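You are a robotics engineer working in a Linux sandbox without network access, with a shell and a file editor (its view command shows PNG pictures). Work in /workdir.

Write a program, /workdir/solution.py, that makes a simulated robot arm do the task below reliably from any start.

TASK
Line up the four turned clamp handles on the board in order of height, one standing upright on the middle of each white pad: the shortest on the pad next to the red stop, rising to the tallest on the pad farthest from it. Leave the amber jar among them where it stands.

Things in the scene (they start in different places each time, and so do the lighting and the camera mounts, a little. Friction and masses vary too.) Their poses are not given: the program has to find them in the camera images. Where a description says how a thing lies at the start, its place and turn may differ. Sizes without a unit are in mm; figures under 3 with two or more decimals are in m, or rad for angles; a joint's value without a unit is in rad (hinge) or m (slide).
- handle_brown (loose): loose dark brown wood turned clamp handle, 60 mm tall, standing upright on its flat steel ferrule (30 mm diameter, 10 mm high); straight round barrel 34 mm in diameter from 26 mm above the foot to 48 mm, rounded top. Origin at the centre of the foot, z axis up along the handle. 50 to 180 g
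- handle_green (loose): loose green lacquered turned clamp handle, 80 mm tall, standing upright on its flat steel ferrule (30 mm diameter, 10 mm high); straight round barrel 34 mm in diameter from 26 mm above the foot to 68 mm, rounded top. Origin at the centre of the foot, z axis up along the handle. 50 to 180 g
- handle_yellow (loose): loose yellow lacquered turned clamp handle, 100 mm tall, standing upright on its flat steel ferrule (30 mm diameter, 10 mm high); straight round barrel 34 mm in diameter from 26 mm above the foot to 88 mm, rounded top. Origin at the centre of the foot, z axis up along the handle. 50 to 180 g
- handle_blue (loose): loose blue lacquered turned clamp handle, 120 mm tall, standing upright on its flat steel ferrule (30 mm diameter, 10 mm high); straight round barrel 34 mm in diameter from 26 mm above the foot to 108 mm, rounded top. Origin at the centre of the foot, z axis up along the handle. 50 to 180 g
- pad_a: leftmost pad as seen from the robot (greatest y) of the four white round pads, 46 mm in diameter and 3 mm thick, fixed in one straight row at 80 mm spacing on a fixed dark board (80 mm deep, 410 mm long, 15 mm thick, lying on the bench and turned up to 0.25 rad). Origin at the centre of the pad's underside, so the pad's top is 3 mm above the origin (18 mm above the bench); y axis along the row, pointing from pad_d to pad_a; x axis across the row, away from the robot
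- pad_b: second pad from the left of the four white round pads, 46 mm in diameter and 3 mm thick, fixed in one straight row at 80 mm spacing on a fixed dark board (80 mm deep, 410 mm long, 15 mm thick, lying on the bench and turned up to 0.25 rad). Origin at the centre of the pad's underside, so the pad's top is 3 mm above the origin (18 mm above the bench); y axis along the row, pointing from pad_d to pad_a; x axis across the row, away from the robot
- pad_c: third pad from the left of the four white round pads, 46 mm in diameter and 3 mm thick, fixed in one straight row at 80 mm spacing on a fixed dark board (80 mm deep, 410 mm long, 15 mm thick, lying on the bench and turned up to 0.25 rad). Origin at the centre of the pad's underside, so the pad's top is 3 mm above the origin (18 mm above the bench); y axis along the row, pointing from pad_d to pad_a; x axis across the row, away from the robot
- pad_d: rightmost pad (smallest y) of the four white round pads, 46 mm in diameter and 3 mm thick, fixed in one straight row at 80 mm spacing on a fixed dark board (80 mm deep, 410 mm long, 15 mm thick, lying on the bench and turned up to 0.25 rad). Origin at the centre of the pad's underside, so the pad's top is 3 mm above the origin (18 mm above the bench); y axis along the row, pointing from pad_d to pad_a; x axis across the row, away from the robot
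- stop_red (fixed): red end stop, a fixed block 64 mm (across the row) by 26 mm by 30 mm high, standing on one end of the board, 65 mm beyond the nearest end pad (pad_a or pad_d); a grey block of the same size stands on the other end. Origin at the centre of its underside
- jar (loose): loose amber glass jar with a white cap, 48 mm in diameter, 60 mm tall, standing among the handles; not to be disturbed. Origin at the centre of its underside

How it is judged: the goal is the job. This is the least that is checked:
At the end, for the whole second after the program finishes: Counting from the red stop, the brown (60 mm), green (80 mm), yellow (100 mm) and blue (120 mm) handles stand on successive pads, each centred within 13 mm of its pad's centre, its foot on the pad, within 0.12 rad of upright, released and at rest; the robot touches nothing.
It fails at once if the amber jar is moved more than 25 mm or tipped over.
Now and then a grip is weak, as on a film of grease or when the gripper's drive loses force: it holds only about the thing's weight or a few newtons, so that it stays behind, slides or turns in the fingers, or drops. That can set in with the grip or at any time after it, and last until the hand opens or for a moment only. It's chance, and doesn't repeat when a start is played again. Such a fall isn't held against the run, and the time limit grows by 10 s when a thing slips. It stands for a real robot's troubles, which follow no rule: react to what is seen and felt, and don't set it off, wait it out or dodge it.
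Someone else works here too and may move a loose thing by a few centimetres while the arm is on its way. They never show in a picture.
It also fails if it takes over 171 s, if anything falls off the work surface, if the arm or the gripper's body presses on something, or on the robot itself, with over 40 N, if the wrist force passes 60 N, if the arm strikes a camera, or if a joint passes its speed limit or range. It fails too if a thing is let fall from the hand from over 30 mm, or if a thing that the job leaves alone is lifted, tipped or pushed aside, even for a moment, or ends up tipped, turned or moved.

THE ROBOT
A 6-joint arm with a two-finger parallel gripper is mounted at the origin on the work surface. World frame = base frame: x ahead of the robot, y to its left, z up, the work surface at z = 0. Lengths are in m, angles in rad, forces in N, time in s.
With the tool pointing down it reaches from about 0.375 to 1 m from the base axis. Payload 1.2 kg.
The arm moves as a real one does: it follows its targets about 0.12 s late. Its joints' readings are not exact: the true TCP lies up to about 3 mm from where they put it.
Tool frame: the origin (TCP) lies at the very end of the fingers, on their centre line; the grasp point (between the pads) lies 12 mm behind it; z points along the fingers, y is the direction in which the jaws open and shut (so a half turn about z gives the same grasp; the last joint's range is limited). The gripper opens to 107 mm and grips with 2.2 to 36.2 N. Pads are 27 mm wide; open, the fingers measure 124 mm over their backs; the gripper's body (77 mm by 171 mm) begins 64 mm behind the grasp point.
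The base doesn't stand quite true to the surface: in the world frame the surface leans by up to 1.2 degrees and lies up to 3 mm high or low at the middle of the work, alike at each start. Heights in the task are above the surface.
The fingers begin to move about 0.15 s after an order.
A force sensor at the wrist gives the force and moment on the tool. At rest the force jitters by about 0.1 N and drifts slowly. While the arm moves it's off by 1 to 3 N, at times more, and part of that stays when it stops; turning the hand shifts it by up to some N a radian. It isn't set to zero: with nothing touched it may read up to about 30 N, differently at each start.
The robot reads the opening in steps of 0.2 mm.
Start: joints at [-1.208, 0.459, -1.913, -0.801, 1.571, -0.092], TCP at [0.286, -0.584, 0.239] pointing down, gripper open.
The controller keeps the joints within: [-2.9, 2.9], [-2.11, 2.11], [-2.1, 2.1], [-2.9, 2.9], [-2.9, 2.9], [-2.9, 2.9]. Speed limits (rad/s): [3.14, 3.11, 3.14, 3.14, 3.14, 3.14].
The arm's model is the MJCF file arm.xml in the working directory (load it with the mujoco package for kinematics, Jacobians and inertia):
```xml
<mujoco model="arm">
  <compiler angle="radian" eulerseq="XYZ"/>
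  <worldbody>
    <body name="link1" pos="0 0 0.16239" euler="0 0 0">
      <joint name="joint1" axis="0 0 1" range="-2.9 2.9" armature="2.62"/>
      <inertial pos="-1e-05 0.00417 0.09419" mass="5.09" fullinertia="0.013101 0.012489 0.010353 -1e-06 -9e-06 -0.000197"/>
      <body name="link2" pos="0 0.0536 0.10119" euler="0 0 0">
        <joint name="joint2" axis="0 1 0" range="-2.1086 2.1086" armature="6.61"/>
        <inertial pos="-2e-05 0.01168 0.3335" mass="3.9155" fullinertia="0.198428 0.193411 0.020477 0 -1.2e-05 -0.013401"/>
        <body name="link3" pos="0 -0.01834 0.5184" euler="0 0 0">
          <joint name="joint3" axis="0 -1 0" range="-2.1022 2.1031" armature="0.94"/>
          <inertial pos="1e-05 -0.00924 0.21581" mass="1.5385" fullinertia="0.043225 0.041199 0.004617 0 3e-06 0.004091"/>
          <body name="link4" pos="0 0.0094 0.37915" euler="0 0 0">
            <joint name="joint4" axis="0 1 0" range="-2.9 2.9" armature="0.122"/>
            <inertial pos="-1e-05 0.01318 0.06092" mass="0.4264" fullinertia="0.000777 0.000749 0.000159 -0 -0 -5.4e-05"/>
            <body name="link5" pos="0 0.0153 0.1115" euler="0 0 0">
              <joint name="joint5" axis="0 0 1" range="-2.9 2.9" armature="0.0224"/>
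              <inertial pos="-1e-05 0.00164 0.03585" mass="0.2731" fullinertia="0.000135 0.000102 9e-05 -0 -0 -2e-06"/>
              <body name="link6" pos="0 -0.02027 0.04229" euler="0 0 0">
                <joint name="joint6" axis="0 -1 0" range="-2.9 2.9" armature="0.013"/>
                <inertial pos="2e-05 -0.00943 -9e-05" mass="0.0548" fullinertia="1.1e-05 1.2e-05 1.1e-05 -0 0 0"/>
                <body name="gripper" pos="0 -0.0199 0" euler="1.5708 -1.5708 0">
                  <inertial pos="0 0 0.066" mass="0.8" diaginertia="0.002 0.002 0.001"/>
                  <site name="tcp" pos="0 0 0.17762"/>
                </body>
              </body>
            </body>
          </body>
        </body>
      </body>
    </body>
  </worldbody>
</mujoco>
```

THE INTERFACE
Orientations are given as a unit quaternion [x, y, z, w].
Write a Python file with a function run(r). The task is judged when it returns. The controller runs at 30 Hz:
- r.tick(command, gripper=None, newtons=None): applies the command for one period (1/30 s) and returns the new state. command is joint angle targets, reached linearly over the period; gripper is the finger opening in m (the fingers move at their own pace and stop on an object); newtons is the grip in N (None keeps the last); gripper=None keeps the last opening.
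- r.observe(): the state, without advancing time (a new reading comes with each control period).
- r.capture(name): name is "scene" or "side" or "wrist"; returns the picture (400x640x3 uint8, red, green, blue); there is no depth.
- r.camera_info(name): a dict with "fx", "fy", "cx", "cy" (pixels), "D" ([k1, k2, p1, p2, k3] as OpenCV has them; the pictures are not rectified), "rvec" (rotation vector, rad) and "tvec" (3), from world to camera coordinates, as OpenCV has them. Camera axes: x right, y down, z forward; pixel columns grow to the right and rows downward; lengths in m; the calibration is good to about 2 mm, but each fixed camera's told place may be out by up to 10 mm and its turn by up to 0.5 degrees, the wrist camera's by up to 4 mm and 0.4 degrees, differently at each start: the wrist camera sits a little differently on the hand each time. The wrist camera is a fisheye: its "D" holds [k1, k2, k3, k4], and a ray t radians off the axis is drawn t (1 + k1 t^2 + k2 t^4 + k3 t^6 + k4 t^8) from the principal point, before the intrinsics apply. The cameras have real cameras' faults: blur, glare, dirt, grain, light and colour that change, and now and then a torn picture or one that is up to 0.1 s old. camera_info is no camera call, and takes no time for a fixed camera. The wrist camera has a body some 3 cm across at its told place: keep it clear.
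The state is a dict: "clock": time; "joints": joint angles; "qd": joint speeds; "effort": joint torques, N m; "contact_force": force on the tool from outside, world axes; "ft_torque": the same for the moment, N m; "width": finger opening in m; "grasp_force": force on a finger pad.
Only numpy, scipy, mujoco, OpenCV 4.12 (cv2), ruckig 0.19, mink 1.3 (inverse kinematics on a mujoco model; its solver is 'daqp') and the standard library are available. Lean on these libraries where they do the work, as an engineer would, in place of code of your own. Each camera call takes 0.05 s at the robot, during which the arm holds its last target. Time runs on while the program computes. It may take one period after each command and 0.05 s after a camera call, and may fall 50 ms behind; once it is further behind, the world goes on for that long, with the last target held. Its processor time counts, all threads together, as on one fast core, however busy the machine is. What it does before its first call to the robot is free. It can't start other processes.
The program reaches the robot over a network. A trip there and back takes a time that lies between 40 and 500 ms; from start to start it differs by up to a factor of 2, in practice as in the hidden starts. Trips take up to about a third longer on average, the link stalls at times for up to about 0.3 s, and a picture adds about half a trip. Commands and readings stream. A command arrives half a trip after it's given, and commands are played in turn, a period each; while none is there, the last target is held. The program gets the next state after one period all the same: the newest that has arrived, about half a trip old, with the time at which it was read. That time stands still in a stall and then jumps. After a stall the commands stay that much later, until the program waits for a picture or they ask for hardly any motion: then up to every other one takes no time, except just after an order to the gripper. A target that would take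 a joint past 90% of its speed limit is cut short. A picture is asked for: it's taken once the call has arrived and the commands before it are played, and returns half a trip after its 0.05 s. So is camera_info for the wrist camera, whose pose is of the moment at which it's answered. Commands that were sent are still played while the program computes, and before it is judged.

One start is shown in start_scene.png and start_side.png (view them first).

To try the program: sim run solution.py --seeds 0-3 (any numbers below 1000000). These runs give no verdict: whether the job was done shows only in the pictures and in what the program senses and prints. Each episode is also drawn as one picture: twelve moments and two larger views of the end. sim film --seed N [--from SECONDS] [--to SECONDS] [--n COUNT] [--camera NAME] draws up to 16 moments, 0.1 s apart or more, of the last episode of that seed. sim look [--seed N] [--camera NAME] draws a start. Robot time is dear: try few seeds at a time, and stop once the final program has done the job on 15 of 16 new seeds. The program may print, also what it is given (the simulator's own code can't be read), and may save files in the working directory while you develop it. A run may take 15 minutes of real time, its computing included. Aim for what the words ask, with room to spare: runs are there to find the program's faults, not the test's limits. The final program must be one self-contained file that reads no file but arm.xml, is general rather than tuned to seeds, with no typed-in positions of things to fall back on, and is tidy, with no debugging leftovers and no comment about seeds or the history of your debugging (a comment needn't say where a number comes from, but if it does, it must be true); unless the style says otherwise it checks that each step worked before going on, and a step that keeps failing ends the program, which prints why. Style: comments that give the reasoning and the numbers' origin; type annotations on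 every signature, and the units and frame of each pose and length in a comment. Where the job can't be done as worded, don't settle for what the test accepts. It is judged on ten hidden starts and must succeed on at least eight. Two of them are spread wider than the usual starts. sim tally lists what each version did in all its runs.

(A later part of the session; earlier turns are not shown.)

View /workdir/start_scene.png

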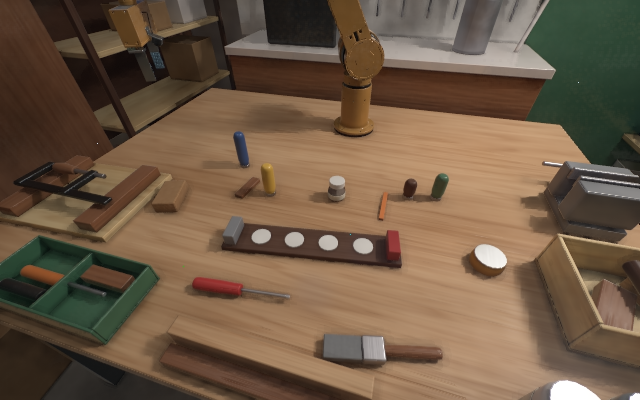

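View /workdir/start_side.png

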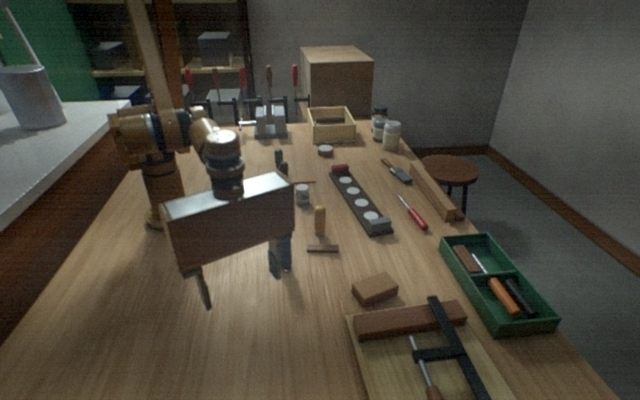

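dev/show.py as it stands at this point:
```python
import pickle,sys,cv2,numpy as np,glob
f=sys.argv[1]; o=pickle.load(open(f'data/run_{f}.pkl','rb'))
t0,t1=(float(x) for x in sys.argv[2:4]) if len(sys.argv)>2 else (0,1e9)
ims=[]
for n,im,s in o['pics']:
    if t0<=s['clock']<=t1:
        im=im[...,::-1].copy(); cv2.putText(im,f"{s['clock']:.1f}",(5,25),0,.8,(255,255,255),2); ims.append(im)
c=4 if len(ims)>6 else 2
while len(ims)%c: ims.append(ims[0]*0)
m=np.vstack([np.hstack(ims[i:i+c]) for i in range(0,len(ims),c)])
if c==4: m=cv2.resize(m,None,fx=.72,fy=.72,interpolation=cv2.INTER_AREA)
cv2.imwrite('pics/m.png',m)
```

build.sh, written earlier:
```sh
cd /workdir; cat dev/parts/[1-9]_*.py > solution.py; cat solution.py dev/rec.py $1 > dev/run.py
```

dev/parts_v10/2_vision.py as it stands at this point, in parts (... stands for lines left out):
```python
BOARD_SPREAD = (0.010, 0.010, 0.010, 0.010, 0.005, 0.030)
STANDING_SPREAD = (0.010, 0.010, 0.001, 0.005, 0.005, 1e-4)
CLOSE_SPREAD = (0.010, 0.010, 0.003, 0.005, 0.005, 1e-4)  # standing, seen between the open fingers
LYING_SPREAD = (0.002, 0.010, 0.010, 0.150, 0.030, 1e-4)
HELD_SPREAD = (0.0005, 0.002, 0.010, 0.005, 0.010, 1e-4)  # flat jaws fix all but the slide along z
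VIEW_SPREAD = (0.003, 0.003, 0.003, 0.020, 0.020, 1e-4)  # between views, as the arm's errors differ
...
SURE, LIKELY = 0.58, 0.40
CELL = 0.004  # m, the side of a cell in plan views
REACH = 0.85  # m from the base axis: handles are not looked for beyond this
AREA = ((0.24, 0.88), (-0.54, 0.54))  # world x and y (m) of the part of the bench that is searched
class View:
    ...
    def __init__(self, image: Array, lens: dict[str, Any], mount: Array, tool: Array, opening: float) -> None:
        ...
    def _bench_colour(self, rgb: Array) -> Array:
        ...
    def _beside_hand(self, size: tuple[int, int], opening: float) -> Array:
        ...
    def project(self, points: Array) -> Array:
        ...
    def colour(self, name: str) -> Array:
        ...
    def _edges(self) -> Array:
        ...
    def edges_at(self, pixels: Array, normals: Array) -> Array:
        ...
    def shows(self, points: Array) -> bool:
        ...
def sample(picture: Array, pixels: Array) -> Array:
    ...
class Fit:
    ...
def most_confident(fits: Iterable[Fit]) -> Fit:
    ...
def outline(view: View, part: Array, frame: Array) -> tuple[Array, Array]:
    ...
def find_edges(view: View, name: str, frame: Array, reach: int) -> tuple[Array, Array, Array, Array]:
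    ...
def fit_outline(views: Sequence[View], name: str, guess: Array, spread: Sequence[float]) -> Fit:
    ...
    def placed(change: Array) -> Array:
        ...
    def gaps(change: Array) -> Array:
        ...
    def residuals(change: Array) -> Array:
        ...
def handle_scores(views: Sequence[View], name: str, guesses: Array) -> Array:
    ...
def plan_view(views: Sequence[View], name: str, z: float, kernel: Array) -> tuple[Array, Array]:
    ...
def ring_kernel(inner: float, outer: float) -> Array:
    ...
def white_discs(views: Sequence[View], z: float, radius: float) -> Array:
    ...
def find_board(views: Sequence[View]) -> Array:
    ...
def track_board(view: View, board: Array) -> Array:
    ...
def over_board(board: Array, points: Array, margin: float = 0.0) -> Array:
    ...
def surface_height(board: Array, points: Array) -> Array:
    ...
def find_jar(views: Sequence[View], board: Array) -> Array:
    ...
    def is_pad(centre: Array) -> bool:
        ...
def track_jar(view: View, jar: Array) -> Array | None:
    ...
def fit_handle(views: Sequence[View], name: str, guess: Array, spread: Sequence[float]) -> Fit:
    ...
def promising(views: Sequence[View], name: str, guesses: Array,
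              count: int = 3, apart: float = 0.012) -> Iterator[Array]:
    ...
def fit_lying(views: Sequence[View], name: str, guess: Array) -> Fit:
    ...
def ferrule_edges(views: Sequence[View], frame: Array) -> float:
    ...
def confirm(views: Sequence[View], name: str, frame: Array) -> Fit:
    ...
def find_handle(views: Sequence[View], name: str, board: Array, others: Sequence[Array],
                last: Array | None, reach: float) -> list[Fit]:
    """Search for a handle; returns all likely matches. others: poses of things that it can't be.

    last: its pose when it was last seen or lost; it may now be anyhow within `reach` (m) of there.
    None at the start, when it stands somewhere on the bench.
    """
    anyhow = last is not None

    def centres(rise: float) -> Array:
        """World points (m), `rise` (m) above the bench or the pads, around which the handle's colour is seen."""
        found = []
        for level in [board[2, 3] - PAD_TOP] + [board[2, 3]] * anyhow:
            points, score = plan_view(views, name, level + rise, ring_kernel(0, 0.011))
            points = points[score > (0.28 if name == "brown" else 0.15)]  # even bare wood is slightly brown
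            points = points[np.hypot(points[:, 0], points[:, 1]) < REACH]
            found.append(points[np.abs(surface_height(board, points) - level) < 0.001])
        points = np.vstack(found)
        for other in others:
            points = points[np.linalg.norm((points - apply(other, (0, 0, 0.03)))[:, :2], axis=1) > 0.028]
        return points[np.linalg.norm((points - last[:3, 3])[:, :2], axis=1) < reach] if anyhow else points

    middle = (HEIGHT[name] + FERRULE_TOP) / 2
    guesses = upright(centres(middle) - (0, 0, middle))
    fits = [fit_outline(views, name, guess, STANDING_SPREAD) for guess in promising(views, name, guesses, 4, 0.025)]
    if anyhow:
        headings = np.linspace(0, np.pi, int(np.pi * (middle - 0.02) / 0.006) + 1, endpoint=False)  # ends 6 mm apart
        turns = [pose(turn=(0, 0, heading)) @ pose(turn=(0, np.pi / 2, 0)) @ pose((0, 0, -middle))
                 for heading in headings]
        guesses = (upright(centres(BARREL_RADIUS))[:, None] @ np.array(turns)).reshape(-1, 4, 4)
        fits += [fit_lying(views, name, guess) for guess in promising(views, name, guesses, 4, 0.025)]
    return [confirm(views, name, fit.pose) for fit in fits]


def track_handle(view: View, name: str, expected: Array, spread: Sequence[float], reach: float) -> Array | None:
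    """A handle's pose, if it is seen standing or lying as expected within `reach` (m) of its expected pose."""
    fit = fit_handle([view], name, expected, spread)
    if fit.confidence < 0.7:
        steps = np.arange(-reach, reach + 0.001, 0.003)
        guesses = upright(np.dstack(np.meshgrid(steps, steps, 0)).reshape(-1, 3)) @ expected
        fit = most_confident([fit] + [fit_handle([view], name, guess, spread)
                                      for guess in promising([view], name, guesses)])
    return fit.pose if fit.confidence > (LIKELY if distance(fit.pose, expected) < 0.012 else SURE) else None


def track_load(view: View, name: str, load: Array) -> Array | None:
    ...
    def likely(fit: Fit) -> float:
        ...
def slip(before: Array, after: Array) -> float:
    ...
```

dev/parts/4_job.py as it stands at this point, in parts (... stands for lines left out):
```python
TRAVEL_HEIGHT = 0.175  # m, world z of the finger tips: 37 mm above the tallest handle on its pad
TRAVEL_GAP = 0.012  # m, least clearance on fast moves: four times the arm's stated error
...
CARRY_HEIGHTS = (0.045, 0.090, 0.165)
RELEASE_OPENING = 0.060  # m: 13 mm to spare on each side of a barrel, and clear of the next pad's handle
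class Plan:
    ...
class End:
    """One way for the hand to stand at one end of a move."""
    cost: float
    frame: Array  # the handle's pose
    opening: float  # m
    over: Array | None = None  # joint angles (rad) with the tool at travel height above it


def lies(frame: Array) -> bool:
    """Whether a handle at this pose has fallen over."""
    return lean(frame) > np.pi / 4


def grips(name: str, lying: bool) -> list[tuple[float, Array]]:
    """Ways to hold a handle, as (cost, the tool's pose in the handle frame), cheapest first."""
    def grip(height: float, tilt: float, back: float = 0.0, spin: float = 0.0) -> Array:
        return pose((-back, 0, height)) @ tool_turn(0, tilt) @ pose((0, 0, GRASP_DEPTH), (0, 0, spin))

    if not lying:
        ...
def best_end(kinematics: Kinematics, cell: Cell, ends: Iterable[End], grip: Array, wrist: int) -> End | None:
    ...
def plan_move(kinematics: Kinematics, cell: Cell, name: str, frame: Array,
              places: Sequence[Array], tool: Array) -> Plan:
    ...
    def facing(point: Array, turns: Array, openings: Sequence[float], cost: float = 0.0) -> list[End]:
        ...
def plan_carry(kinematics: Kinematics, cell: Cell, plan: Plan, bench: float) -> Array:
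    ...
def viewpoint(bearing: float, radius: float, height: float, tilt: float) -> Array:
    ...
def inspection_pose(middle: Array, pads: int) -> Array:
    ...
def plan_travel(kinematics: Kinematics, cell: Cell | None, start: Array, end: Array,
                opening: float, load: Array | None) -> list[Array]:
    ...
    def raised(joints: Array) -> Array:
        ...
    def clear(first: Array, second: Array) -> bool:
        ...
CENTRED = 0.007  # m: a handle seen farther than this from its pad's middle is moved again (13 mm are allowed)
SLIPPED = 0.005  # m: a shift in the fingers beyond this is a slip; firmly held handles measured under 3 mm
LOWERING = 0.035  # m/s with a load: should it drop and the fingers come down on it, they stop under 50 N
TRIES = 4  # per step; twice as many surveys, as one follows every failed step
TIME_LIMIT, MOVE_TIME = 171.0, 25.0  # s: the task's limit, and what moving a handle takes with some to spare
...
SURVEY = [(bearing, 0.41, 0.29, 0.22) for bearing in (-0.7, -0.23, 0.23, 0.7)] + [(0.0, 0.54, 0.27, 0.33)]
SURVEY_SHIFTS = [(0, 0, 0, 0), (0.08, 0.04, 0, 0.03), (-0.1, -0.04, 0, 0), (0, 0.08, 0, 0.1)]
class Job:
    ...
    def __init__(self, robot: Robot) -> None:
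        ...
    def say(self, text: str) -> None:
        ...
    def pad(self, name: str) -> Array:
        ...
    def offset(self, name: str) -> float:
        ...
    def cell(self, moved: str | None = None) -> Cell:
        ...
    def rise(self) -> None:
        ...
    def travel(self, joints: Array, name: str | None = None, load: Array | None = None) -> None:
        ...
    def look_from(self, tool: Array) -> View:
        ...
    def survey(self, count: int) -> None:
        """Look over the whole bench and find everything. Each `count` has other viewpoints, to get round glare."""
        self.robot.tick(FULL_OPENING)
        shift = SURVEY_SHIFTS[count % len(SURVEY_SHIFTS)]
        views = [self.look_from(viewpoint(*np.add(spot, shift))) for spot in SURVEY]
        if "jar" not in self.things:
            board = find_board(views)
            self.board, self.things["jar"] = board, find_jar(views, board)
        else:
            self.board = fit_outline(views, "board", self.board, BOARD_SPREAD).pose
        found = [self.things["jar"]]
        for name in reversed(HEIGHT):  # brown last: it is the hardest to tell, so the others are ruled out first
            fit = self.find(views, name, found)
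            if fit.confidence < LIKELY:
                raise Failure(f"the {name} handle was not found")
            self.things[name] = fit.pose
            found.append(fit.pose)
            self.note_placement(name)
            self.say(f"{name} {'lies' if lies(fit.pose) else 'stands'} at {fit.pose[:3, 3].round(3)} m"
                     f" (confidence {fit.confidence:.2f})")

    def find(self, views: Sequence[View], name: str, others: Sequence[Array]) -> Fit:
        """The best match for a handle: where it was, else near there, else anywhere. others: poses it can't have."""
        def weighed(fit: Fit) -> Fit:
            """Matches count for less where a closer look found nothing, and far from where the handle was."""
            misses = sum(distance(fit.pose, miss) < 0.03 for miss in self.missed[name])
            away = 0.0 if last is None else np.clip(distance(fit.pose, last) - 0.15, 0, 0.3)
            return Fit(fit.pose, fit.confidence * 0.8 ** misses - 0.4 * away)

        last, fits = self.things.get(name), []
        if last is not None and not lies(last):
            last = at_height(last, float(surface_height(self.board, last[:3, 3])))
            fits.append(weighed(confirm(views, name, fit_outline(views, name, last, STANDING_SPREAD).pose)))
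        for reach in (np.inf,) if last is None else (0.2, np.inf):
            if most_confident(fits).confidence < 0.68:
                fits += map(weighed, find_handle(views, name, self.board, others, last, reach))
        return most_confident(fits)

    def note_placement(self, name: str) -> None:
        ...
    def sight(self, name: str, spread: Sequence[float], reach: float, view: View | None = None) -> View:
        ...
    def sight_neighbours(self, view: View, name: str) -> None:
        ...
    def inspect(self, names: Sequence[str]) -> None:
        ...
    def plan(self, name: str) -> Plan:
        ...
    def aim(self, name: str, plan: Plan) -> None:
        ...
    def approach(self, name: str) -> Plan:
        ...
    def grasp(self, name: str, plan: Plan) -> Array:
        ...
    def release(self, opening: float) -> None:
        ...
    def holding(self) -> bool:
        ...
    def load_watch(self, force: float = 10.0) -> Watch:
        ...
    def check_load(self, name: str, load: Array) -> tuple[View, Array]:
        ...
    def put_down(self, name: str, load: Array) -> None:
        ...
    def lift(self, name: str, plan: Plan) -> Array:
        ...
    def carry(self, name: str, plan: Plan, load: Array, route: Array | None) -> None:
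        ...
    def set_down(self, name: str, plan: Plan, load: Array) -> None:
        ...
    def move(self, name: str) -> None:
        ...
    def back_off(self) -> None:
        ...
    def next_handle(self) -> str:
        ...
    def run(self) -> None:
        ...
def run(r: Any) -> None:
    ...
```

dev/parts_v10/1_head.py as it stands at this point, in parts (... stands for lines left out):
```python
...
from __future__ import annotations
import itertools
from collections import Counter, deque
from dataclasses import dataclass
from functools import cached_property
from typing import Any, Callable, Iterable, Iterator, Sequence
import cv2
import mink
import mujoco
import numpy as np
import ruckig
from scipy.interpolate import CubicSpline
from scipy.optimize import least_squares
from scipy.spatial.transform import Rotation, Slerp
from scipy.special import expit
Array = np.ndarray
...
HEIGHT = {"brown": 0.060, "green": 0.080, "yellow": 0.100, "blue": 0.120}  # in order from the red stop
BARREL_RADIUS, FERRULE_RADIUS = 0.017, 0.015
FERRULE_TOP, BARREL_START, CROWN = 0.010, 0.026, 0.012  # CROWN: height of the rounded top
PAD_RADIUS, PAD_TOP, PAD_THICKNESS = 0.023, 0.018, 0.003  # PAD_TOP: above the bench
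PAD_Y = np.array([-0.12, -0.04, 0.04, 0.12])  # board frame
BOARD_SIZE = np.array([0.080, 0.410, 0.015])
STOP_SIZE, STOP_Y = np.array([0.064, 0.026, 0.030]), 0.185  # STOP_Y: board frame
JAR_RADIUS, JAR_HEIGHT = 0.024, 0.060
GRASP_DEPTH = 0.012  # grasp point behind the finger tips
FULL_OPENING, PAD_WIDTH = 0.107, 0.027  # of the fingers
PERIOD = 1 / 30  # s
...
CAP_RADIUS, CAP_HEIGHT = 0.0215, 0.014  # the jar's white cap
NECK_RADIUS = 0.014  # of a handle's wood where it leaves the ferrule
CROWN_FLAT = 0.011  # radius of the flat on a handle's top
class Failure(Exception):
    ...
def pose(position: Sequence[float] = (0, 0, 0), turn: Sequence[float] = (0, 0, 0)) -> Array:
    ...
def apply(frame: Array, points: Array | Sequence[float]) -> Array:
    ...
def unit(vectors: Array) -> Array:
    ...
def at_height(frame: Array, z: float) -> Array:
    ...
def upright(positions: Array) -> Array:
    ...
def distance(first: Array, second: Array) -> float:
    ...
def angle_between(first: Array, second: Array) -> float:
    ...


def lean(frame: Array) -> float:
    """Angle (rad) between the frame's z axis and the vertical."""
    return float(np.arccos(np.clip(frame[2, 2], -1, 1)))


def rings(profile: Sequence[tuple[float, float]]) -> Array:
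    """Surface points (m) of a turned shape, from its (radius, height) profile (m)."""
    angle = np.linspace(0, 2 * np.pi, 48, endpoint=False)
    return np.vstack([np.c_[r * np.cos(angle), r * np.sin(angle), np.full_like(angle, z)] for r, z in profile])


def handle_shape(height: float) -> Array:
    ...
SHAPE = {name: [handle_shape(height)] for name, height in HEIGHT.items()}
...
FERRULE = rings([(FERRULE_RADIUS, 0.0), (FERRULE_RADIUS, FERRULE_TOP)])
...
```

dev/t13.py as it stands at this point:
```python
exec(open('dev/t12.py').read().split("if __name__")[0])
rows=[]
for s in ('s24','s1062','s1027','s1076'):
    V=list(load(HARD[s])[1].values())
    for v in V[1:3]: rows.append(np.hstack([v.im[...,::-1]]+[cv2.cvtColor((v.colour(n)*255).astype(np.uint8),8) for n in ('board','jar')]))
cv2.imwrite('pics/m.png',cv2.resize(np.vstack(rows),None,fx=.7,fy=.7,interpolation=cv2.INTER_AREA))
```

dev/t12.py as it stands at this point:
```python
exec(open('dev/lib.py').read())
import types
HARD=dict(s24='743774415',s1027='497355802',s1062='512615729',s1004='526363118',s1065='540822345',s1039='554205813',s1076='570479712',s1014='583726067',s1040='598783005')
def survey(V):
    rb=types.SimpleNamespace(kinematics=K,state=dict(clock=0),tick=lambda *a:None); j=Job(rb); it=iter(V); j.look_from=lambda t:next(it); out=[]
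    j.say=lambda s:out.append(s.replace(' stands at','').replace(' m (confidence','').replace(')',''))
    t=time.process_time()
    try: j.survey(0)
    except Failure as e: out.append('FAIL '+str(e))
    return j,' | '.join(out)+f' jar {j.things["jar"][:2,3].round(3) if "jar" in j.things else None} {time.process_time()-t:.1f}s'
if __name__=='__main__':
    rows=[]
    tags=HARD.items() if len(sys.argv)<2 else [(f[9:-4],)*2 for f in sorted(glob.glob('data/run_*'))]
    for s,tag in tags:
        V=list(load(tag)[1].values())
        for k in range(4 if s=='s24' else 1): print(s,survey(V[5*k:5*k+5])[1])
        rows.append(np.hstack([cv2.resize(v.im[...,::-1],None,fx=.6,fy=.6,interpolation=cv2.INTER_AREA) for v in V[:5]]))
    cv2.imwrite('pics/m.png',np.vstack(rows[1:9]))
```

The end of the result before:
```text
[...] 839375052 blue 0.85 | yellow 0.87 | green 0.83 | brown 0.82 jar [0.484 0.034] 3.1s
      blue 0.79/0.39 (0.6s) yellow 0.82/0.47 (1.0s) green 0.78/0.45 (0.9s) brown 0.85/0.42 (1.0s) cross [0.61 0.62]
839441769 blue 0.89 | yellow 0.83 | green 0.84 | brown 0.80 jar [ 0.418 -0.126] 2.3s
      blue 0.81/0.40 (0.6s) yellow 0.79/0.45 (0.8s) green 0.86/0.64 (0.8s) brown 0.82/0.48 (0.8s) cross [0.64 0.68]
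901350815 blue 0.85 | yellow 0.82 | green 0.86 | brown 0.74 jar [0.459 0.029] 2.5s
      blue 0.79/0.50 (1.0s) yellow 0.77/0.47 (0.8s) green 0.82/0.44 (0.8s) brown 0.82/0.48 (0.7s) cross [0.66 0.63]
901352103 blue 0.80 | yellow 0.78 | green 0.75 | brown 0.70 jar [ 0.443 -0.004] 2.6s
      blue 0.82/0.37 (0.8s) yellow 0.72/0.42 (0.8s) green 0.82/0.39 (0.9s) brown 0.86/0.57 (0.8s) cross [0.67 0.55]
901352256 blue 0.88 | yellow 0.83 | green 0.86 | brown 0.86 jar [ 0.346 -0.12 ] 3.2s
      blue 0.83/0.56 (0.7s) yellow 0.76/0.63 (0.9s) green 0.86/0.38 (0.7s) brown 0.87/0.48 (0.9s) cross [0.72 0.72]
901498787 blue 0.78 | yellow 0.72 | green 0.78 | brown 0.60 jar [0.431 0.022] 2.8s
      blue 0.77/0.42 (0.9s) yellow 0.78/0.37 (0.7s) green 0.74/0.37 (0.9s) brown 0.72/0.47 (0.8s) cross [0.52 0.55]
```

```bash
cd /workdir && python - <<'E'
def rep(a,b):
    global s
    assert s.count(a)==1,a; s=s.replace(a,b)
p='dev/parts/2_vision.py'; s=open(p).read()
rep("""    if anyhow:
        headings""","""    if anyhow and not views[0].colourless:  # by shade alone, lying tools and offcuts would pass for handles
        headings""")
rep("""    return fit.pose if fit.confidence > (LIKELY if distance(fit.pose, expected) < 0.012 else SURE) else None
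""","""    if fit.confidence > (LIKELY + 0.1 * view.colourless if distance(fit.pose, expected) < 0.012 else SURE):
        return fit.pose
    if view.colourless or lies(expected):
        return None
    return track_handle(view.by_shade, name, expected, spread, 0.015)  # too near for a neighbour to be mistaken for it
""")
open(p,'w').write(s)
p='dev/parts/4_job.py'; s=open(p).read()
L='''def lies(frame: Array) -> bool:
    """Whether a handle at this pose has fallen over."""
    return lean(frame) > np.pi / 4


'''
rep(L,"")
rep("""        found = [self.things["jar"]]
        for name in reversed(HEIGHT):  # brown last: it is the hardest to tell, so the others are ruled out first
            fit = self.find(views, name, found)
            if fit.confidence < LIKELY:
                raise Failure(f"the {name} handle was not found")
            self.things[name] = fit.pose
            found.append(fit.pose)
""","""        found = {"jar": Fit(self.things["jar"], 1.0)}
        for name in reversed(HEIGHT):  # brown last: it is the hardest to tell, so the others are ruled out first
            found[name] = self.find(views, name, found)
        for name in reversed(HEIGHT):
            fit = found[name]
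            if fit.confidence < SURE:  # with the others ruled out, its shape may tell it without its colour
                shaded = self.find([view.by_shade for view in views], name, found)
                fit = found[name] = shaded if shaded.confidence > SURE else fit
            if fit.confidence < LIKELY:
                raise Failure(f"the {name} handle was not found")
            self.things[name] = fit.pose
""")
rep('''name: str, others: Sequence[Array]) -> Fit:
        """The best match for a handle: where it was, else near there, else anywhere. others: poses it can't have."""''',
'''name: str, found: dict[str, Fit]) -> Fit:
        """The best match for a handle, apart from the things found: where it was, else near there, else anywhere."""''')
rep("""        last, fits = self.things.get(name), []
""","""        last, fits = self.things.get(name), []
        others = [fit.pose for other, fit in found.items() if other != name and fit.confidence > LIKELY]
""")
open(p,'w').write(s)
p='dev/parts/1_head.py'; s=open(p).read()
rep("def rings(",L+"def rings(")
open(p,'w').write(s)
E
sh dev/build.sh; python dev/t12.py
cat > dev/t15.py <<'E'
# by-shade false positives on empty pads, and board tracking old vs new
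exec(open('dev/t12.py').read().split("if __name__")[0])
from multiprocessing import Pool
def one(tag):
    o,vs=load(tag); V=list(vs.values())
    if len(V)<12 or tag=='743774415': return None
    B=find_board(V[:5]); neg=[]; pos=[]; bc=[]
    for v in V[5:]:
        if v.tool[2,3]<.17: continue
        b=track_board(v,B)
        for k,n in enumerate(HEIGHT):
            P=pose(apply(b,(0,PAD_Y[k],0)))
            if not v.shows(apply(P,[(0,0,0),(0,0,HEIGHT[n]*.7)])) or np.linalg.norm((P[:3,3]-v.tool[:3,3])[:2])>.15: continue
            def best(w,reach):
                f=fit_handle([w],n,P,STANDING_SPREAD); st=np.arange(-reach,reach+.001,.003); G=upright(np.dstack(np.meshgrid(st,st,0)).reshape(-1,3))@P
                return most_confident([f]+[fit_handle([w],n,g,STANDING_SPREAD) for g in promising([w],n,G)]).confidence
            c,sh=best(v,.021),best(v.by_shade,.015)
            (pos if c>.4 else neg).append((round(sh,2),round(c,2),n))
    return tag,len(neg),sorted(neg)[-3:],len(pos),sorted(pos)[:2],min(pos,key=lambda x:x[1])
for r in Pool(4).imap(one,[f[9:-4] for f in sorted(glob.glob('data/run_*'))]):
    if r: print(r)
E
OMP_NUM_THREADS=1 python dev/t15.py
```

```text
s24 blue [ 0.339 -0.279 -0.004] 0.75 | yellow [ 0.391 -0.158 -0.003] 0.69 | green [ 0.311  0.372 -0.003] 0.63 | brown [ 0.494  0.039 -0.002] 0.83 jar [ 0.432 -0.04 ] 5.3s
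s24 blue [ 0.339 -0.279 -0.003] 0.75 | yellow [ 0.391 -0.158 -0.003] 0.56 | green [ 0.311  0.372 -0.003] 0.66 | brown [ 0.494  0.039 -0.003] 0.84 jar [ 0.432 -0.04 ] 6.7s
s24 blue [ 0.339 -0.28  -0.004] 0.78 | yellow [ 0.391 -0.159 -0.004] 0.67 | green [ 0.31   0.368 -0.003] 0.62 | brown [ 0.493  0.039 -0.002] 0.83 jar [ 0.432 -0.04 ] 7.1s
s24 FAIL the blue handle was not found jar [ 0.432 -0.039] 6.3s
s1027 blue [ 0.556 -0.049 -0.001] 0.74 | yellow [ 0.435  0.394 -0.001] 0.58 | green [ 0.396 -0.256 -0.   ] 0.67 | brown [ 0.496  0.23  -0.   ] 0.83 jar [ 0.47  -0.039] 2.9s
s1062 blue [ 0.36  -0.221 -0.003] 0.73 | yellow [ 0.48  -0.191 -0.002] 0.73 | green [ 0.539  0.027 -0.001] 0.81 | brown [ 0.447  0.253 -0.002] 0.81 jar [ 0.434 -0.033] 2.4s
s1004 blue [0.492 0.201 0.001] 0.77 | yellow [ 0.553 -0.126  0.001] 0.72 | green [ 0.425  0.238 -0.001] 0.79 | brown [ 0.428 -0.288  0.001] 0.78 jar [0.48 0.05] 3.3s
s1065 blue [ 0.401  0.148 -0.001] 0.74 | yellow [ 0.342 -0.268 -0.   ] 0.78 | green [ 0.463 -0.019  0.   ] 0.78 | brown [ 0.304  0.318 -0.001] 0.84 jar [0.416 0.053] 2.0s
s1039 blue [ 0.497 -0.205 -0.001] 0.89 | yellow [ 0.32  -0.341 -0.   ] 0.82 | green [ 0.352  0.411 -0.002] 0.89 | brown [ 0.376  0.227 -0.002] 0.84 jar [0.451 0.041] 2.1s
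s1076 blue [ 0.473 -0.101 -0.005] 0.85 | yellow [ 0.513  0.157 -0.004] 0.87 | green [ 0.338  0.327 -0.004] 0.85 | brown [ 0.433 -0.282 -0.003] 0.75 jar [0.469 0.041] 2.4s
s1014 blue [ 0.446 -0.05  -0.003] 0.88 | yellow [ 0.377 -0.396 -0.001] 0.84 | green [ 0.457  0.228 -0.002] 0.80 | brown [ 0.538  0.212 -0.002] 0.88 jar [0.426 0.027] 2.5s
s1040 blue [ 0.457 -0.111 -0.004] 0.83 | yellow [ 0.369 -0.263 -0.004] 0.82 | green [ 0.434  0.145 -0.004] 0.75 | brown [ 0.361  0.223 -0.004] 0.72 jar [ 0.426 -0.03 ] 2.2s
('223164054', 6, [(0.11, 0.09, 'blue'), (0.14, 0.15, 'green'), (0.23, 0.22, 'brown')], 16, [(0.64, 0.65, 'yellow'), (0.66, 0.73, 'green')], (0.64, 0.65, 'yellow'))
('223164259', 11, [(0.1, 0.15, 'green'), (0.13, 0.15, 'green'), (0.15, 0.0, 'yellow')], 11, [(0.73, 0.82, 'yellow'), (0.74, 0.73, 'yellow')], (0.74, 0.73, 'yellow'))
('223175555', 4, [(0.16, 0.14, 'brown'), (0.18, 0.2, 'brown'), (0.18, 0.21, 'green')], 11, [(0.72, 0.75, 'brown'), (0.73, 0.76, 'green')], (0.76, 0.74, 'yellow'))
('223214767', 4, [(0.02, 0.09, 'green'), (0.03, 0.29, 'brown'), (0.18, 0.36, 'brown')], 11, [(0.75, 0.74, 'green'), (0.76, 0.72, 'brown')], (0.81, 0.7, 'brown'))
('248421738', 4, [(0.08, 0.18, 'brown'), (0.15, 0.27, 'brown'), (0.2, 0.0, 'green')], 11, [(0.78, 0.78, 'green'), (0.79, 0.79, 'yellow')], (0.8, 0.76, 'brown'))
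('248422791', 4, [(0.18, 0.0, 'green'), (0.22, 0.28, 'brown'), (0.24, 0.19, 'brown')], 14, [(0.77, 0.8, 'yellow'), (0.78, 0.76, 'blue')], (0.78, 0.76, 'blue'))
('248446541', 6, [(0.12, 0.0, 'green'), (0.15, 0.11, 'brown'), (0.27, 0.34, 'brown')], 13, [(0.41, 0.4, 'brown'), (0.74, 0.76, 'green')], (0.41, 0.4, 'brown'))
('248448295', 4, [(0.1, 0.04, 'yellow'), (0.18, 0.28, 'brown'), (0.23, 0.33, 'brown')], 12, [(0.74, 0.8, 'yellow'), (0.79, 0.8, 'green')], (0.8, 0.77, 'brown'))
('718058170', 3, [(0.08, 0.02, 'yellow'), (0.22, 0.21, 'brown'), (0.27, 0.25, 'green')], 10, [(0.74, 0.76, 'yellow'), (0.76, 0.79, 'yellow')], (0.74, 0.76, 'yellow'))
('743775720', 3, [(0.13, 0.1, 'green'), (0.15, 0.0, 'yellow'), (0.23, 0.21, 'brown')], 14, [(0.64, 0.64, 'yellow'), (0.65, 0.66, 'yellow')], (0.64, 0.64, 'yellow'))
('839218146', 3, [(0.09, 0.0, 'yellow'), (0.23, 0.2, 'brown'), (0.24, 0.24, 'green')], 7, [(0.7, 0.76, 'yellow'), (0.71, 0.72, 'brown')], (0.71, 0.72, 'brown'))
('839218177', 5, [(0.19, 0.2, 'brown'), (0.23, 0.25, 'green'), (0.28, 0.23, 'brown')], 8, [(0.75, 0.71, 'brown'), (0.75, 0.78, 'yellow')], (0.75, 0.71, 'brown'))
('839375052', 4, [(0.01, 0.0, 'yellow'), (0.19, 0.0, 'green'), (0.2, 0.18, 'brown')], 8, [(0.71, 0.67, 'green'), (0.76, 0.77, 'green')], (0.71, 0.67, 'green'))
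('839441769', 5, [(0.16, 0.24, 'green'), (0.2, 0.0, 'yellow'), (0.24, 0.28, 'brown')], 9, [(0.7, 0.68, 'green'), (0.72, 0.69, 'brown')], (0.7, 0.68, 'green'))
('901350815', 6, [(0.12, 0.0, 'yellow'), (0.18, 0.23, 'brown'), (0.25, 0.23, 'green')], 12, [(0.18, 0.48, 'brown'), (0.73, 0.79, 'blue')], (0.18, 0.48, 'brown'))
('901352103', 5, [(0.12, 0.16, 'green'), (0.13, 0.15, 'green'), (0.16, 0.19, 'brown')], 12, [(0.75, 0.76, 'yellow'), (0.75, 0.78, 'yellow')], (0.75, 0.76, 'yellow'))
('901352256', 6, [(0.12, 0.2, 'brown'), (0.14, 0.15, 'green'), (0.22, 0.24, 'brown')], 16, [(0.59, 0.57, 'brown'), (0.64, 0.62, 'brown')], (0.59, 0.57, 'brown'))
('901498787', 7, [(0.14, 0.02, 'brown'), (0.14, 0.21, 'brown'), (0.18, 0.0, 'green')], 15, [(0.56, 0.54, 'yellow'), (0.68, 0.64, 'brown')], (0.56, 0.54, 'yellow'))
```

```bash
cd /workdir && cat > dev/t16.py <<'E'
exec(open('dev/t12.py').read().split("if __name__")[0])
ims=[]
for tag in ('901350815','248446541','901352256'):
    o,vs=load(tag); V=list(vs.items()); B=find_board([v for t,v in V[:5]]); n='brown'
    for t,v in V[5:]:
        if v.tool[2,3]<.17: continue
        b=track_board(v,B); P=pose(apply(b,(0,PAD_Y[0],0)))
        if not v.shows(apply(P,[(0,0,0),(0,0,HEIGHT[n]*.7)])) or np.linalg.norm((P[:3,3]-v.tool[:3,3])[:2])>.15: continue
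        f=fit_handle([v],n,P,STANDING_SPREAD); st=np.arange(-.021,.022,.003); G=upright(np.dstack(np.meshgrid(st,st,0)).reshape(-1,3))@P
        f=most_confident([f]+[fit_handle([v],n,g,STANDING_SPREAD) for g in promising([v],n,G)])
        if .35<f.confidence<.63: print(tag,t,f.confidence,distance(f.pose,P)); ims.append(crop(v,n,f.pose,w=150,h=150))
cv2.imwrite('pics/m.png',np.hstack(ims))
E
python dev/t16.py
```

View /workdir/pics/m.png

```text
901350815 32.8 0.48256821574967734 0.032554063301397346
248446541 71.9 0.40211855155274867 0.026499792527729004
901352256 80.7 0.6200949289427192 0.01040473774738222
901352256 83.1 0.5735151641728491 0.012060387110387732
```

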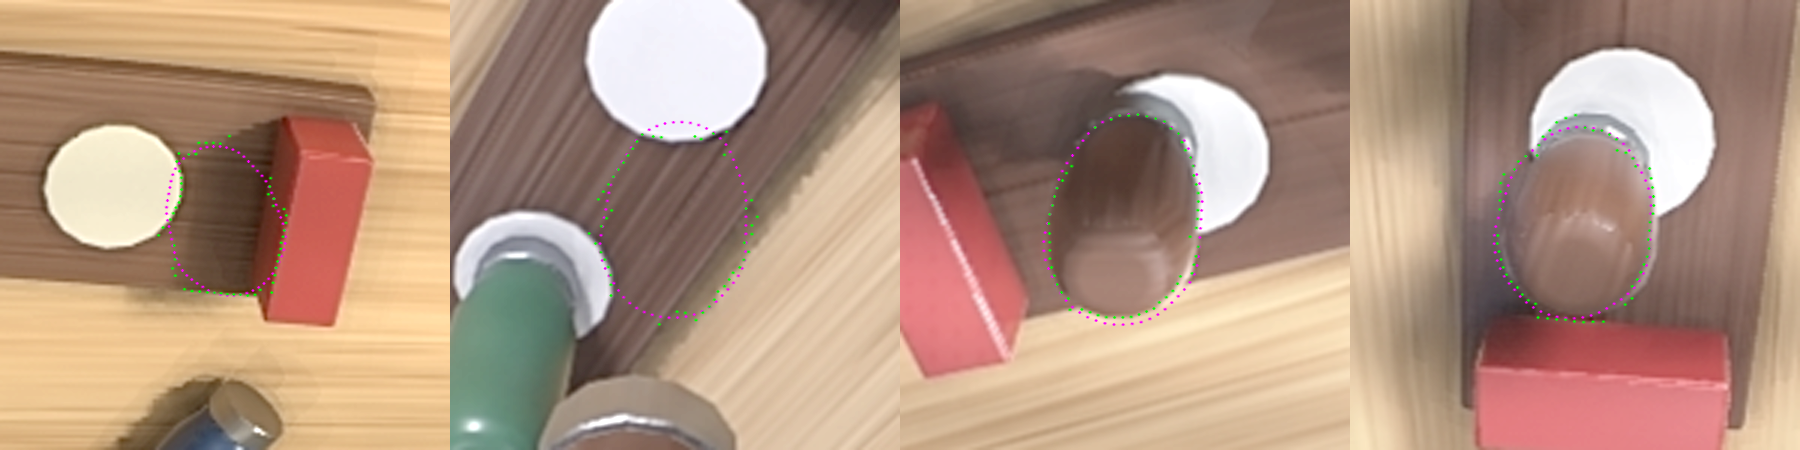

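```bash
cd /workdir && sh dev/build.sh && for s in 24 1062; do sim run dev/run.py --seeds $s 2>&1 & done; wait
```

```text
seed 1062: ran (81.24 s, 4.62 s of it while the program computed)
  peaks (forces smoothed over 0.04 s; joint_speed as a share of its limit): {'wrist_N': 13.79, 'joint_speed': 0.64}
  printed:
    tag 945635068
       9.2 s  blue stands at [ 0.36  -0.221 -0.003] m (confidence 0.72)
       9.2 s  yellow stands at [ 0.48  -0.191 -0.002] m (confidence 0.73)
       9.2 s  green stands at [ 0.539  0.027 -0.001] m (confidence 0.81)
       9.2 s  brown stands at [ 0.447  0.253 -0.002] m (confidence 0.81)
      28.8 s  blue stands 0.4 mm from the middle of its pad
      44.4 s  yellow stands 1.2 mm from the middle of its pad
      60.6 s  green stands 1.8 mm from the middle of its pad
      78.1 s  brown stands 2.3 mm from the middle of its pad
      79.6 s  brown stands 2.7 mm from the middle of its pad
      79.6 s  green stands 2.4 mm from the middle of its pad
      79.6 s  yellow stands 1.9 mm from the middle of its pad
      79.6 s  blue stands 2.1 mm from the middle of its pad
      79.6 s  finished: all four handles stand on their pads
seed 1062 drawn, picture: /workdir/pics/film_38_1062.png
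1 run
seed 24: ran (96.68 s, 6.05 s of it while the program computed)
  peaks (forces smoothed over 0.04 s; joint_speed as a share of its limit): {'wrist_N': 15.74, 'joint_speed': 0.64}; upsets: ['handle_brown was moved 35 mm at 12.9 s']
  printed:
    tag 945643722
       9.9 s  blue stands at [ 0.339 -0.279 -0.004] m (confidence 0.75)
       9.9 s  yellow stands at [ 0.391 -0.158 -0.003] m (confidence 0.69)
       9.9 s  green stands at [ 0.311  0.372 -0.003] m (confidence 0.63)
       9.9 s  brown stands at [ 0.494  0.039 -0.002] m (confidence 0.83)
      31.4 s  blue stands 1.5 mm from the middle of its pad
      52.0 s  yellow stands 0.9 mm from the middle of its pad
      71.7 s  green stands 1.4 mm from the middle of its pad
      93.4 s  brown stands 1.0 mm from the middle of its pad
      95.0 s  brown stands 1.2 mm from the middle of its pad
      95.0 s  green stands 1.4 mm from the middle of its pad
      95.0 s  yellow stands 0.3 mm from the middle of its pad
      95.0 s  blue stands 2.7 mm from the middle of its pad
      95.0 s  finished: all four handles stand on their pads
seed 24 drawn, picture: /workdir/pics/film_37_24.png
1 run
```

View /workdir/pics/film_37_24.png

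```bash
cd /workdir && python dev/show.py 945643722 50 96
```

View /workdir/pics/m.png

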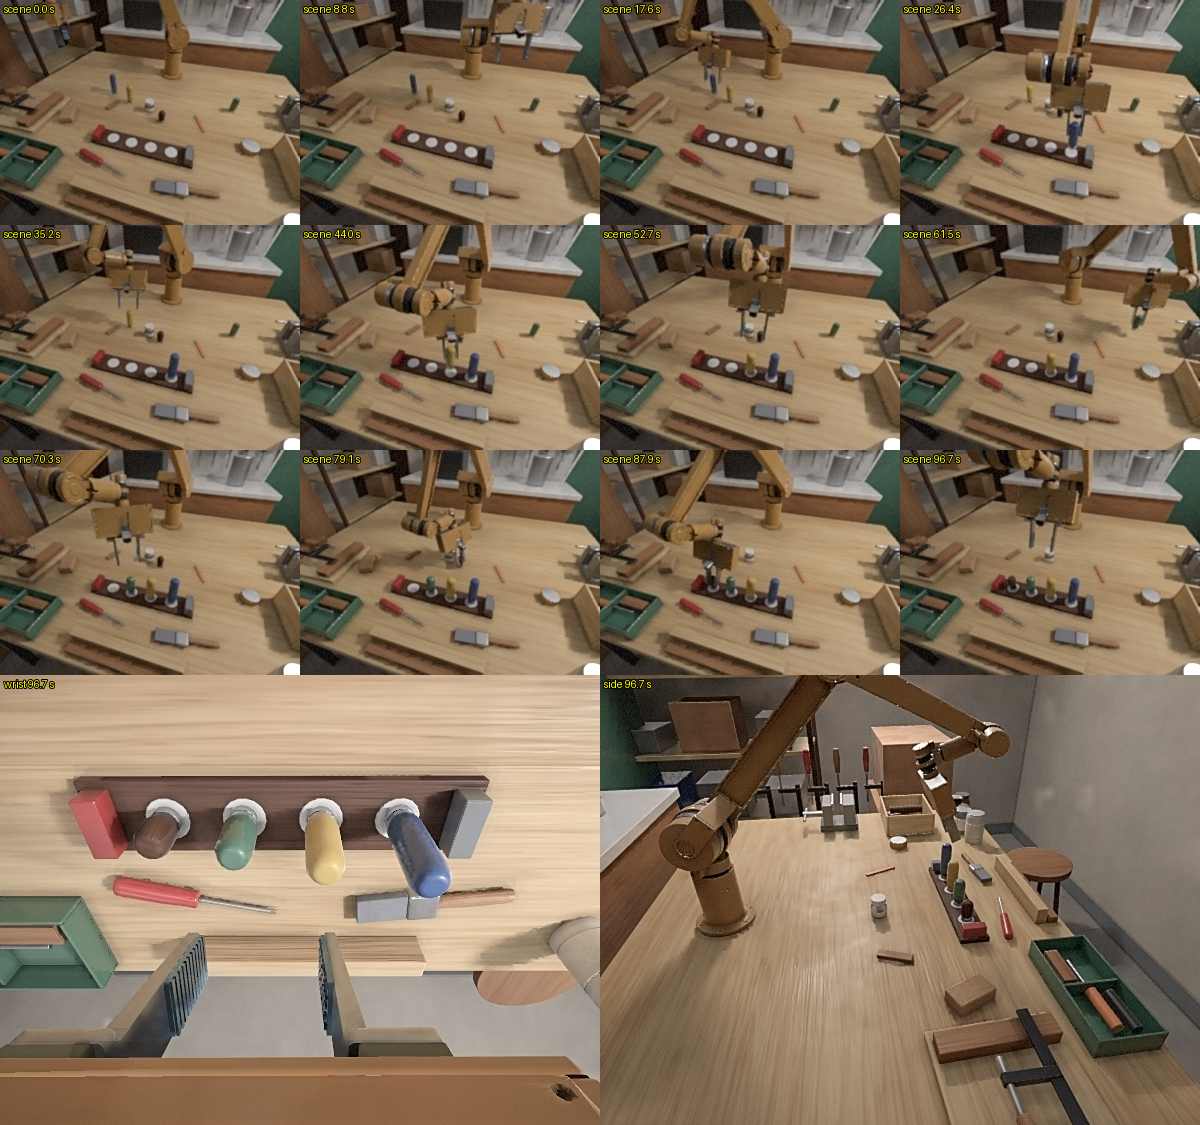

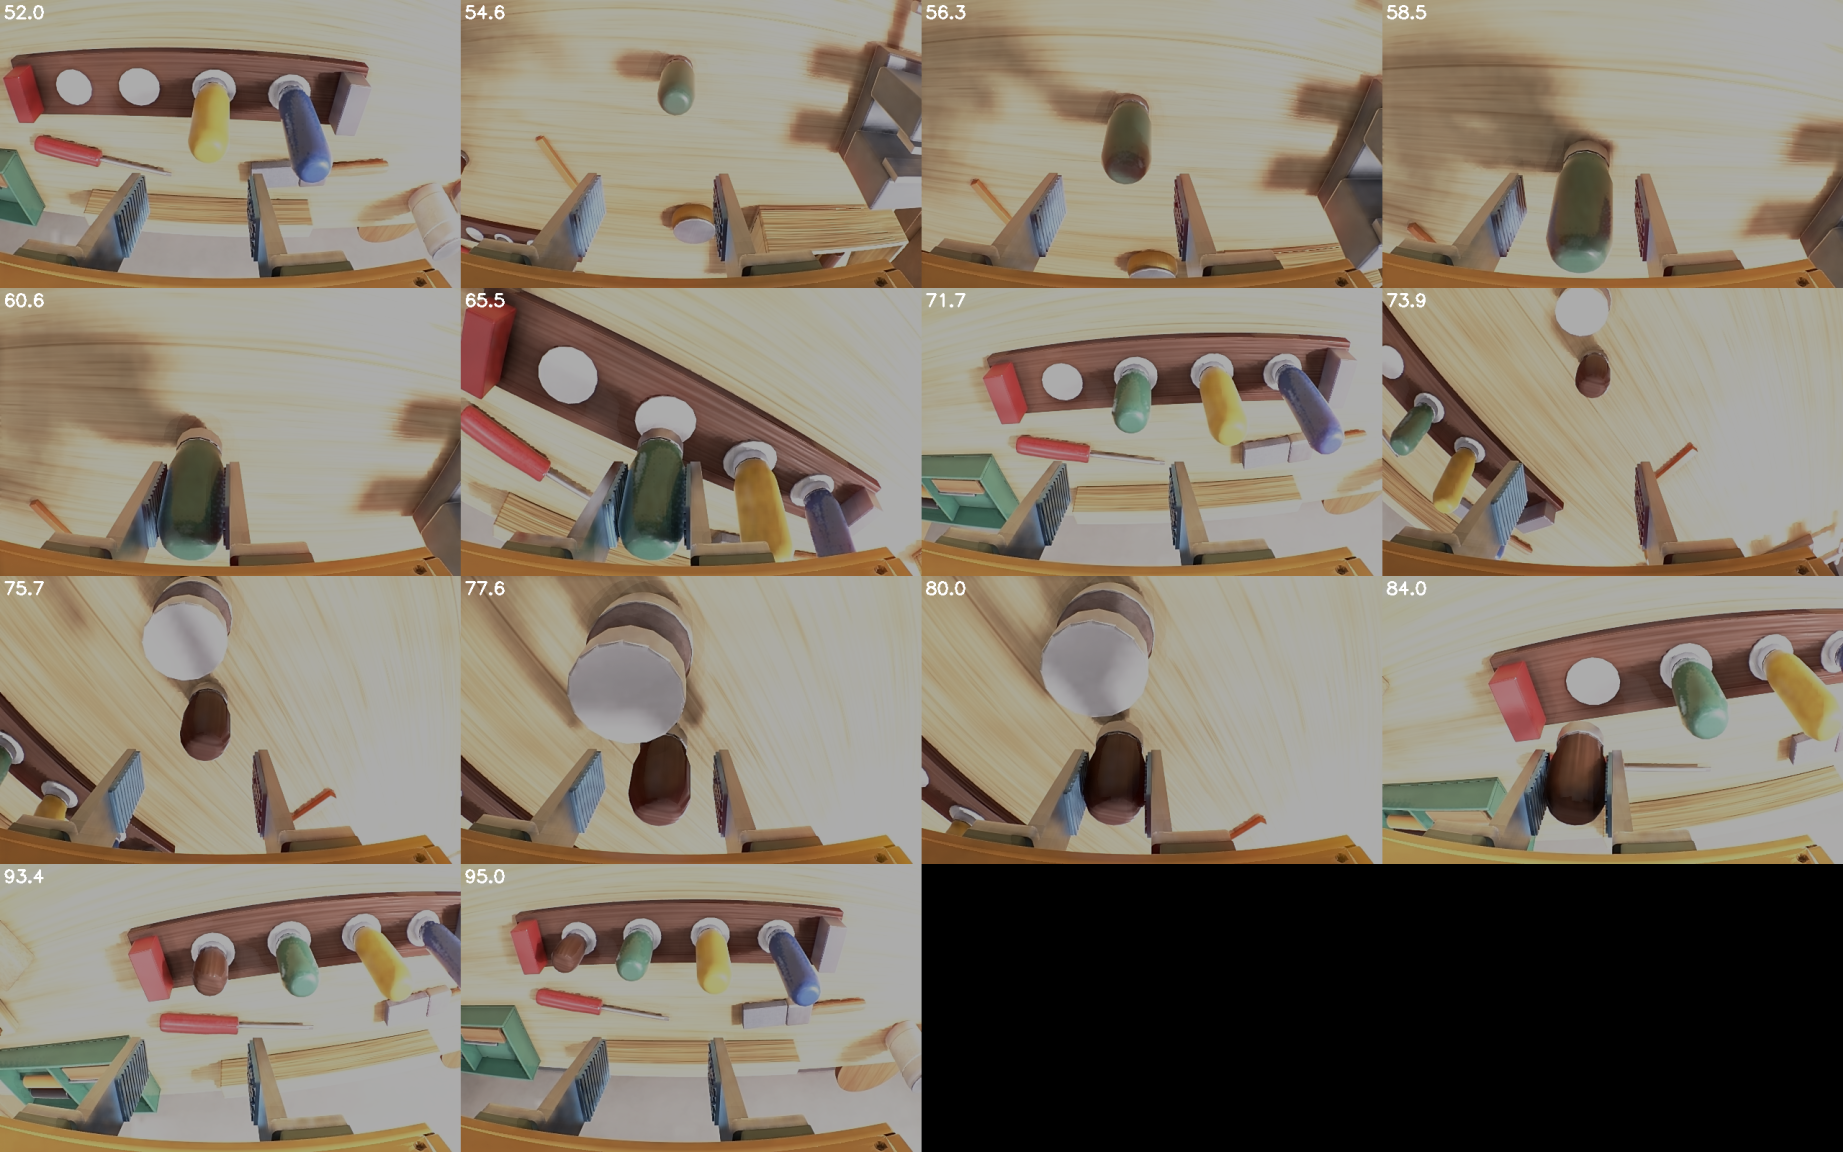

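```bash
cd /workdir && sed 's/^SALT=.*/SALT=0; WHICH=[0,1,2,3]; WHEN=(1.0,1.7)/' dev/drop.py > dev/drop_a.py && sed 's/^SALT=.*/SALT=1; WHICH=[0,1,2,3]; WHEN=(5.5,7.5)/' dev/drop.py > dev/drop_b.py && sh dev/build.sh dev/drop_a.py && cp dev/run.py dev/run_a.py && sh dev/build.sh dev/drop_b.py && cp dev/run.py dev/run_b.py; (sim run dev/run_a.py --seeds 25-26 > /tmp/a.txt 2>&1 &  sim run dev/run_b.py --seeds 27-28 > /tmp/b.txt 2>&1; wait); cat /tmp/a.txt /tmp/b.txt
```

```text
seed 25: ran (112.94 s, 4.64 s of it while the program computed)
  peaks (forces smoothed over 0.04 s; joint_speed as a share of its limit): {'wrist_N': 19.13, 'joint_speed': 0.64}
  printed:
    tag 071210673
       9.8 s  blue stands at [ 0.352 -0.388 -0.003] m (confidence 0.89)
       9.8 s  yellow stands at [ 0.35   0.308 -0.002] m (confidence 0.66)
       9.8 s  green stands at [ 0.436 -0.17  -0.003] m (confidence 0.83)
       9.8 s  brown stands at [ 0.427  0.018 -0.004] m (confidence 0.85)
      34.1 s  blue stands 1.4 mm from the middle of its pad
      54.5 s  yellow stands 1.4 mm from the middle of its pad
      72.1 s  green stands 0.7 mm from the middle of its pad
       DEV: loosening grip 3 79.775
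      80.7 s  the brown handle slipped or met something on the way
      91.8 s  blue stands at [0.576 0.152 0.016] m (confidence 0.82)
      91.8 s  yellow stands at [0.573 0.072 0.017] m (confidence 0.85)
      91.8 s  green stands at [ 0.567 -0.008  0.015] m (confidence 0.82)
      91.8 s  brown stands at [ 0.425  0.016 -0.002] m (confidence 0.80)
     109.7 s  brown stands 1.2 mm from the middle of its pad
     111.3 s  brown stands 1.1 mm from the middle of its pad
     111.3 s  green stands 0.9 mm from the middle of its pad
     111.3 s  yellow stands 0.6 mm from the middle of its pad
     111.3 s  blue stands 2.2 mm from the middle of its pad
     111.3 s  finished: all four handles stand on their pads
seed 26: ran (88.31 s, 5.39 s of it while the program computed)
  peaks (forces smoothed over 0.04 s; joint_speed as a share of its limit): {'wrist_N': 24.68, 'joint_speed': 0.64}
  printed:
    tag 071211202
       9.0 s  blue stands at [ 0.467  0.317 -0.003] m (confidence 0.81)
       9.0 s  yellow stands at [ 0.501  0.004 -0.002] m (confidence 0.61)
       9.0 s  green stands at [ 0.322 -0.276 -0.002] m (confidence 0.78)
       9.0 s  brown stands at [ 0.55   0.147 -0.002] m (confidence 0.79)
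      29.2 s  blue stands 1.4 mm from the middle of its pad
      45.5 s  yellow stands 2.8 mm from the middle of its pad
      63.9 s  green stands 1.0 mm from the middle of its pad
       DEV: loosening grip 3 70.5583
      71.0 s  poor hold on brown: it slid 1 mm at 0 N; gripping again
      85.1 s  brown stands 1.0 mm from the middle of its pad
      86.6 s  brown stands 1.6 mm from the middle of its pad
      86.6 s  green stands 1.5 mm from the middle of its pad
      86.6 s  yellow stands 3.2 mm from the middle of its pad
      86.6 s  blue stands 2.6 mm from the middle of its pad
      86.6 s  finished: all four handles stand on their pads
seed 25 drawn, picture: /workdir/pics/film_42_25.png
seed 26 drawn, picture: /workdir/pics/film_42_26.png
2 run
seed 27: ran (86.19 s, 4.83 s of it while the program computed)
  peaks (forces smoothed over 0.04 s; joint_speed as a share of its limit): {'wrist_N': 29.57, 'joint_speed': 0.64}; upsets: ['handle_brown was moved 32 mm at 12.4 s']
  printed:
    tag 071211759
       9.4 s  blue stands at [ 0.517  0.101 -0.004] m (confidence 0.77)
       9.4 s  yellow stands at [ 0.338 -0.308 -0.003] m (confidence 0.75)
       9.4 s  green stands at [ 0.596 -0.21  -0.004] m (confidence 0.87)
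       9.4 s  brown stands at [ 0.535  0.312 -0.004] m (confidence 0.80)
      27.1 s  blue stands 1.9 mm from the middle of its pad
       DEV: loosening grip 1 40.9583
      46.2 s  yellow stands 1.9 mm from the middle of its pad
      65.4 s  green stands 0.3 mm from the middle of its pad
      83.0 s  brown stands 0.8 mm from the middle of its pad
      84.5 s  brown stands 2.0 mm from the middle of its pad
      84.5 s  green stands 0.9 mm from the middle of its pad
      84.5 s  yellow stands 2.2 mm from the middle of its pad
      84.5 s  blue stands 2.4 mm from the middle of its pad
      84.5 s  finished: all four handles stand on their pads
seed 28: ran (138.51 s, 39.18 s of it while the program computed)
  peaks (forces smoothed over 0.04 s; joint_speed as a share of its limit): {'wrist_N': 12.16, 'joint_speed': 0.64}
  printed:
    tag 071211092
      10.2 s  blue stands at [ 0.556 -0.04  -0.003] m (confidence 0.73)
      10.2 s  the yellow handle was not found
      21.8 s  blue stands at [ 0.556 -0.04  -0.004] m (confidence 0.72)
      21.8 s  yellow stands at [ 0.379  0.428 -0.003] m (confidence 0.41)
      21.8 s  green stands at [ 0.391 -0.337 -0.004] m (confidence 0.74)
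      21.8 s  brown stands at [ 0.548  0.201 -0.004] m (confidence 0.73)
       DEV: loosening grip 0 37.4083
      40.8 s  blue stands 0.6 mm from the middle of its pad
      46.0 s  the yellow handle is not where it was last seen
      56.9 s  blue stands at [0.694 0.169 0.015] m (confidence 0.73)
      56.9 s  the yellow handle was not found
      69.4 s  blue stands at [0.692 0.169 0.016] m (confidence 0.70)
      69.4 s  the yellow handle was not found
      84.7 s  blue stands at [0.692 0.168 0.016] m (confidence 0.68)
      84.7 s  the yellow handle was not found
     100.8 s  blue stands at [0.692 0.168 0.016] m (confidence 0.66)
     100.8 s  the yellow handle was not found
     117.8 s  blue stands at [0.694 0.169 0.015] m (confidence 0.72)
     117.8 s  the yellow handle was not found
     130.9 s  blue stands at [0.693 0.169 0.016] m (confidence 0.72)
     130.9 s  the yellow handle was not found
     137.0 s  giving up: step 'survey' has not worked in 8 tries
seed 27 drawn, picture: /workdir/pics/film_41_27.png
seed 28 drawn, picture: /workdir/pics/film_41_28.png
2 run
```

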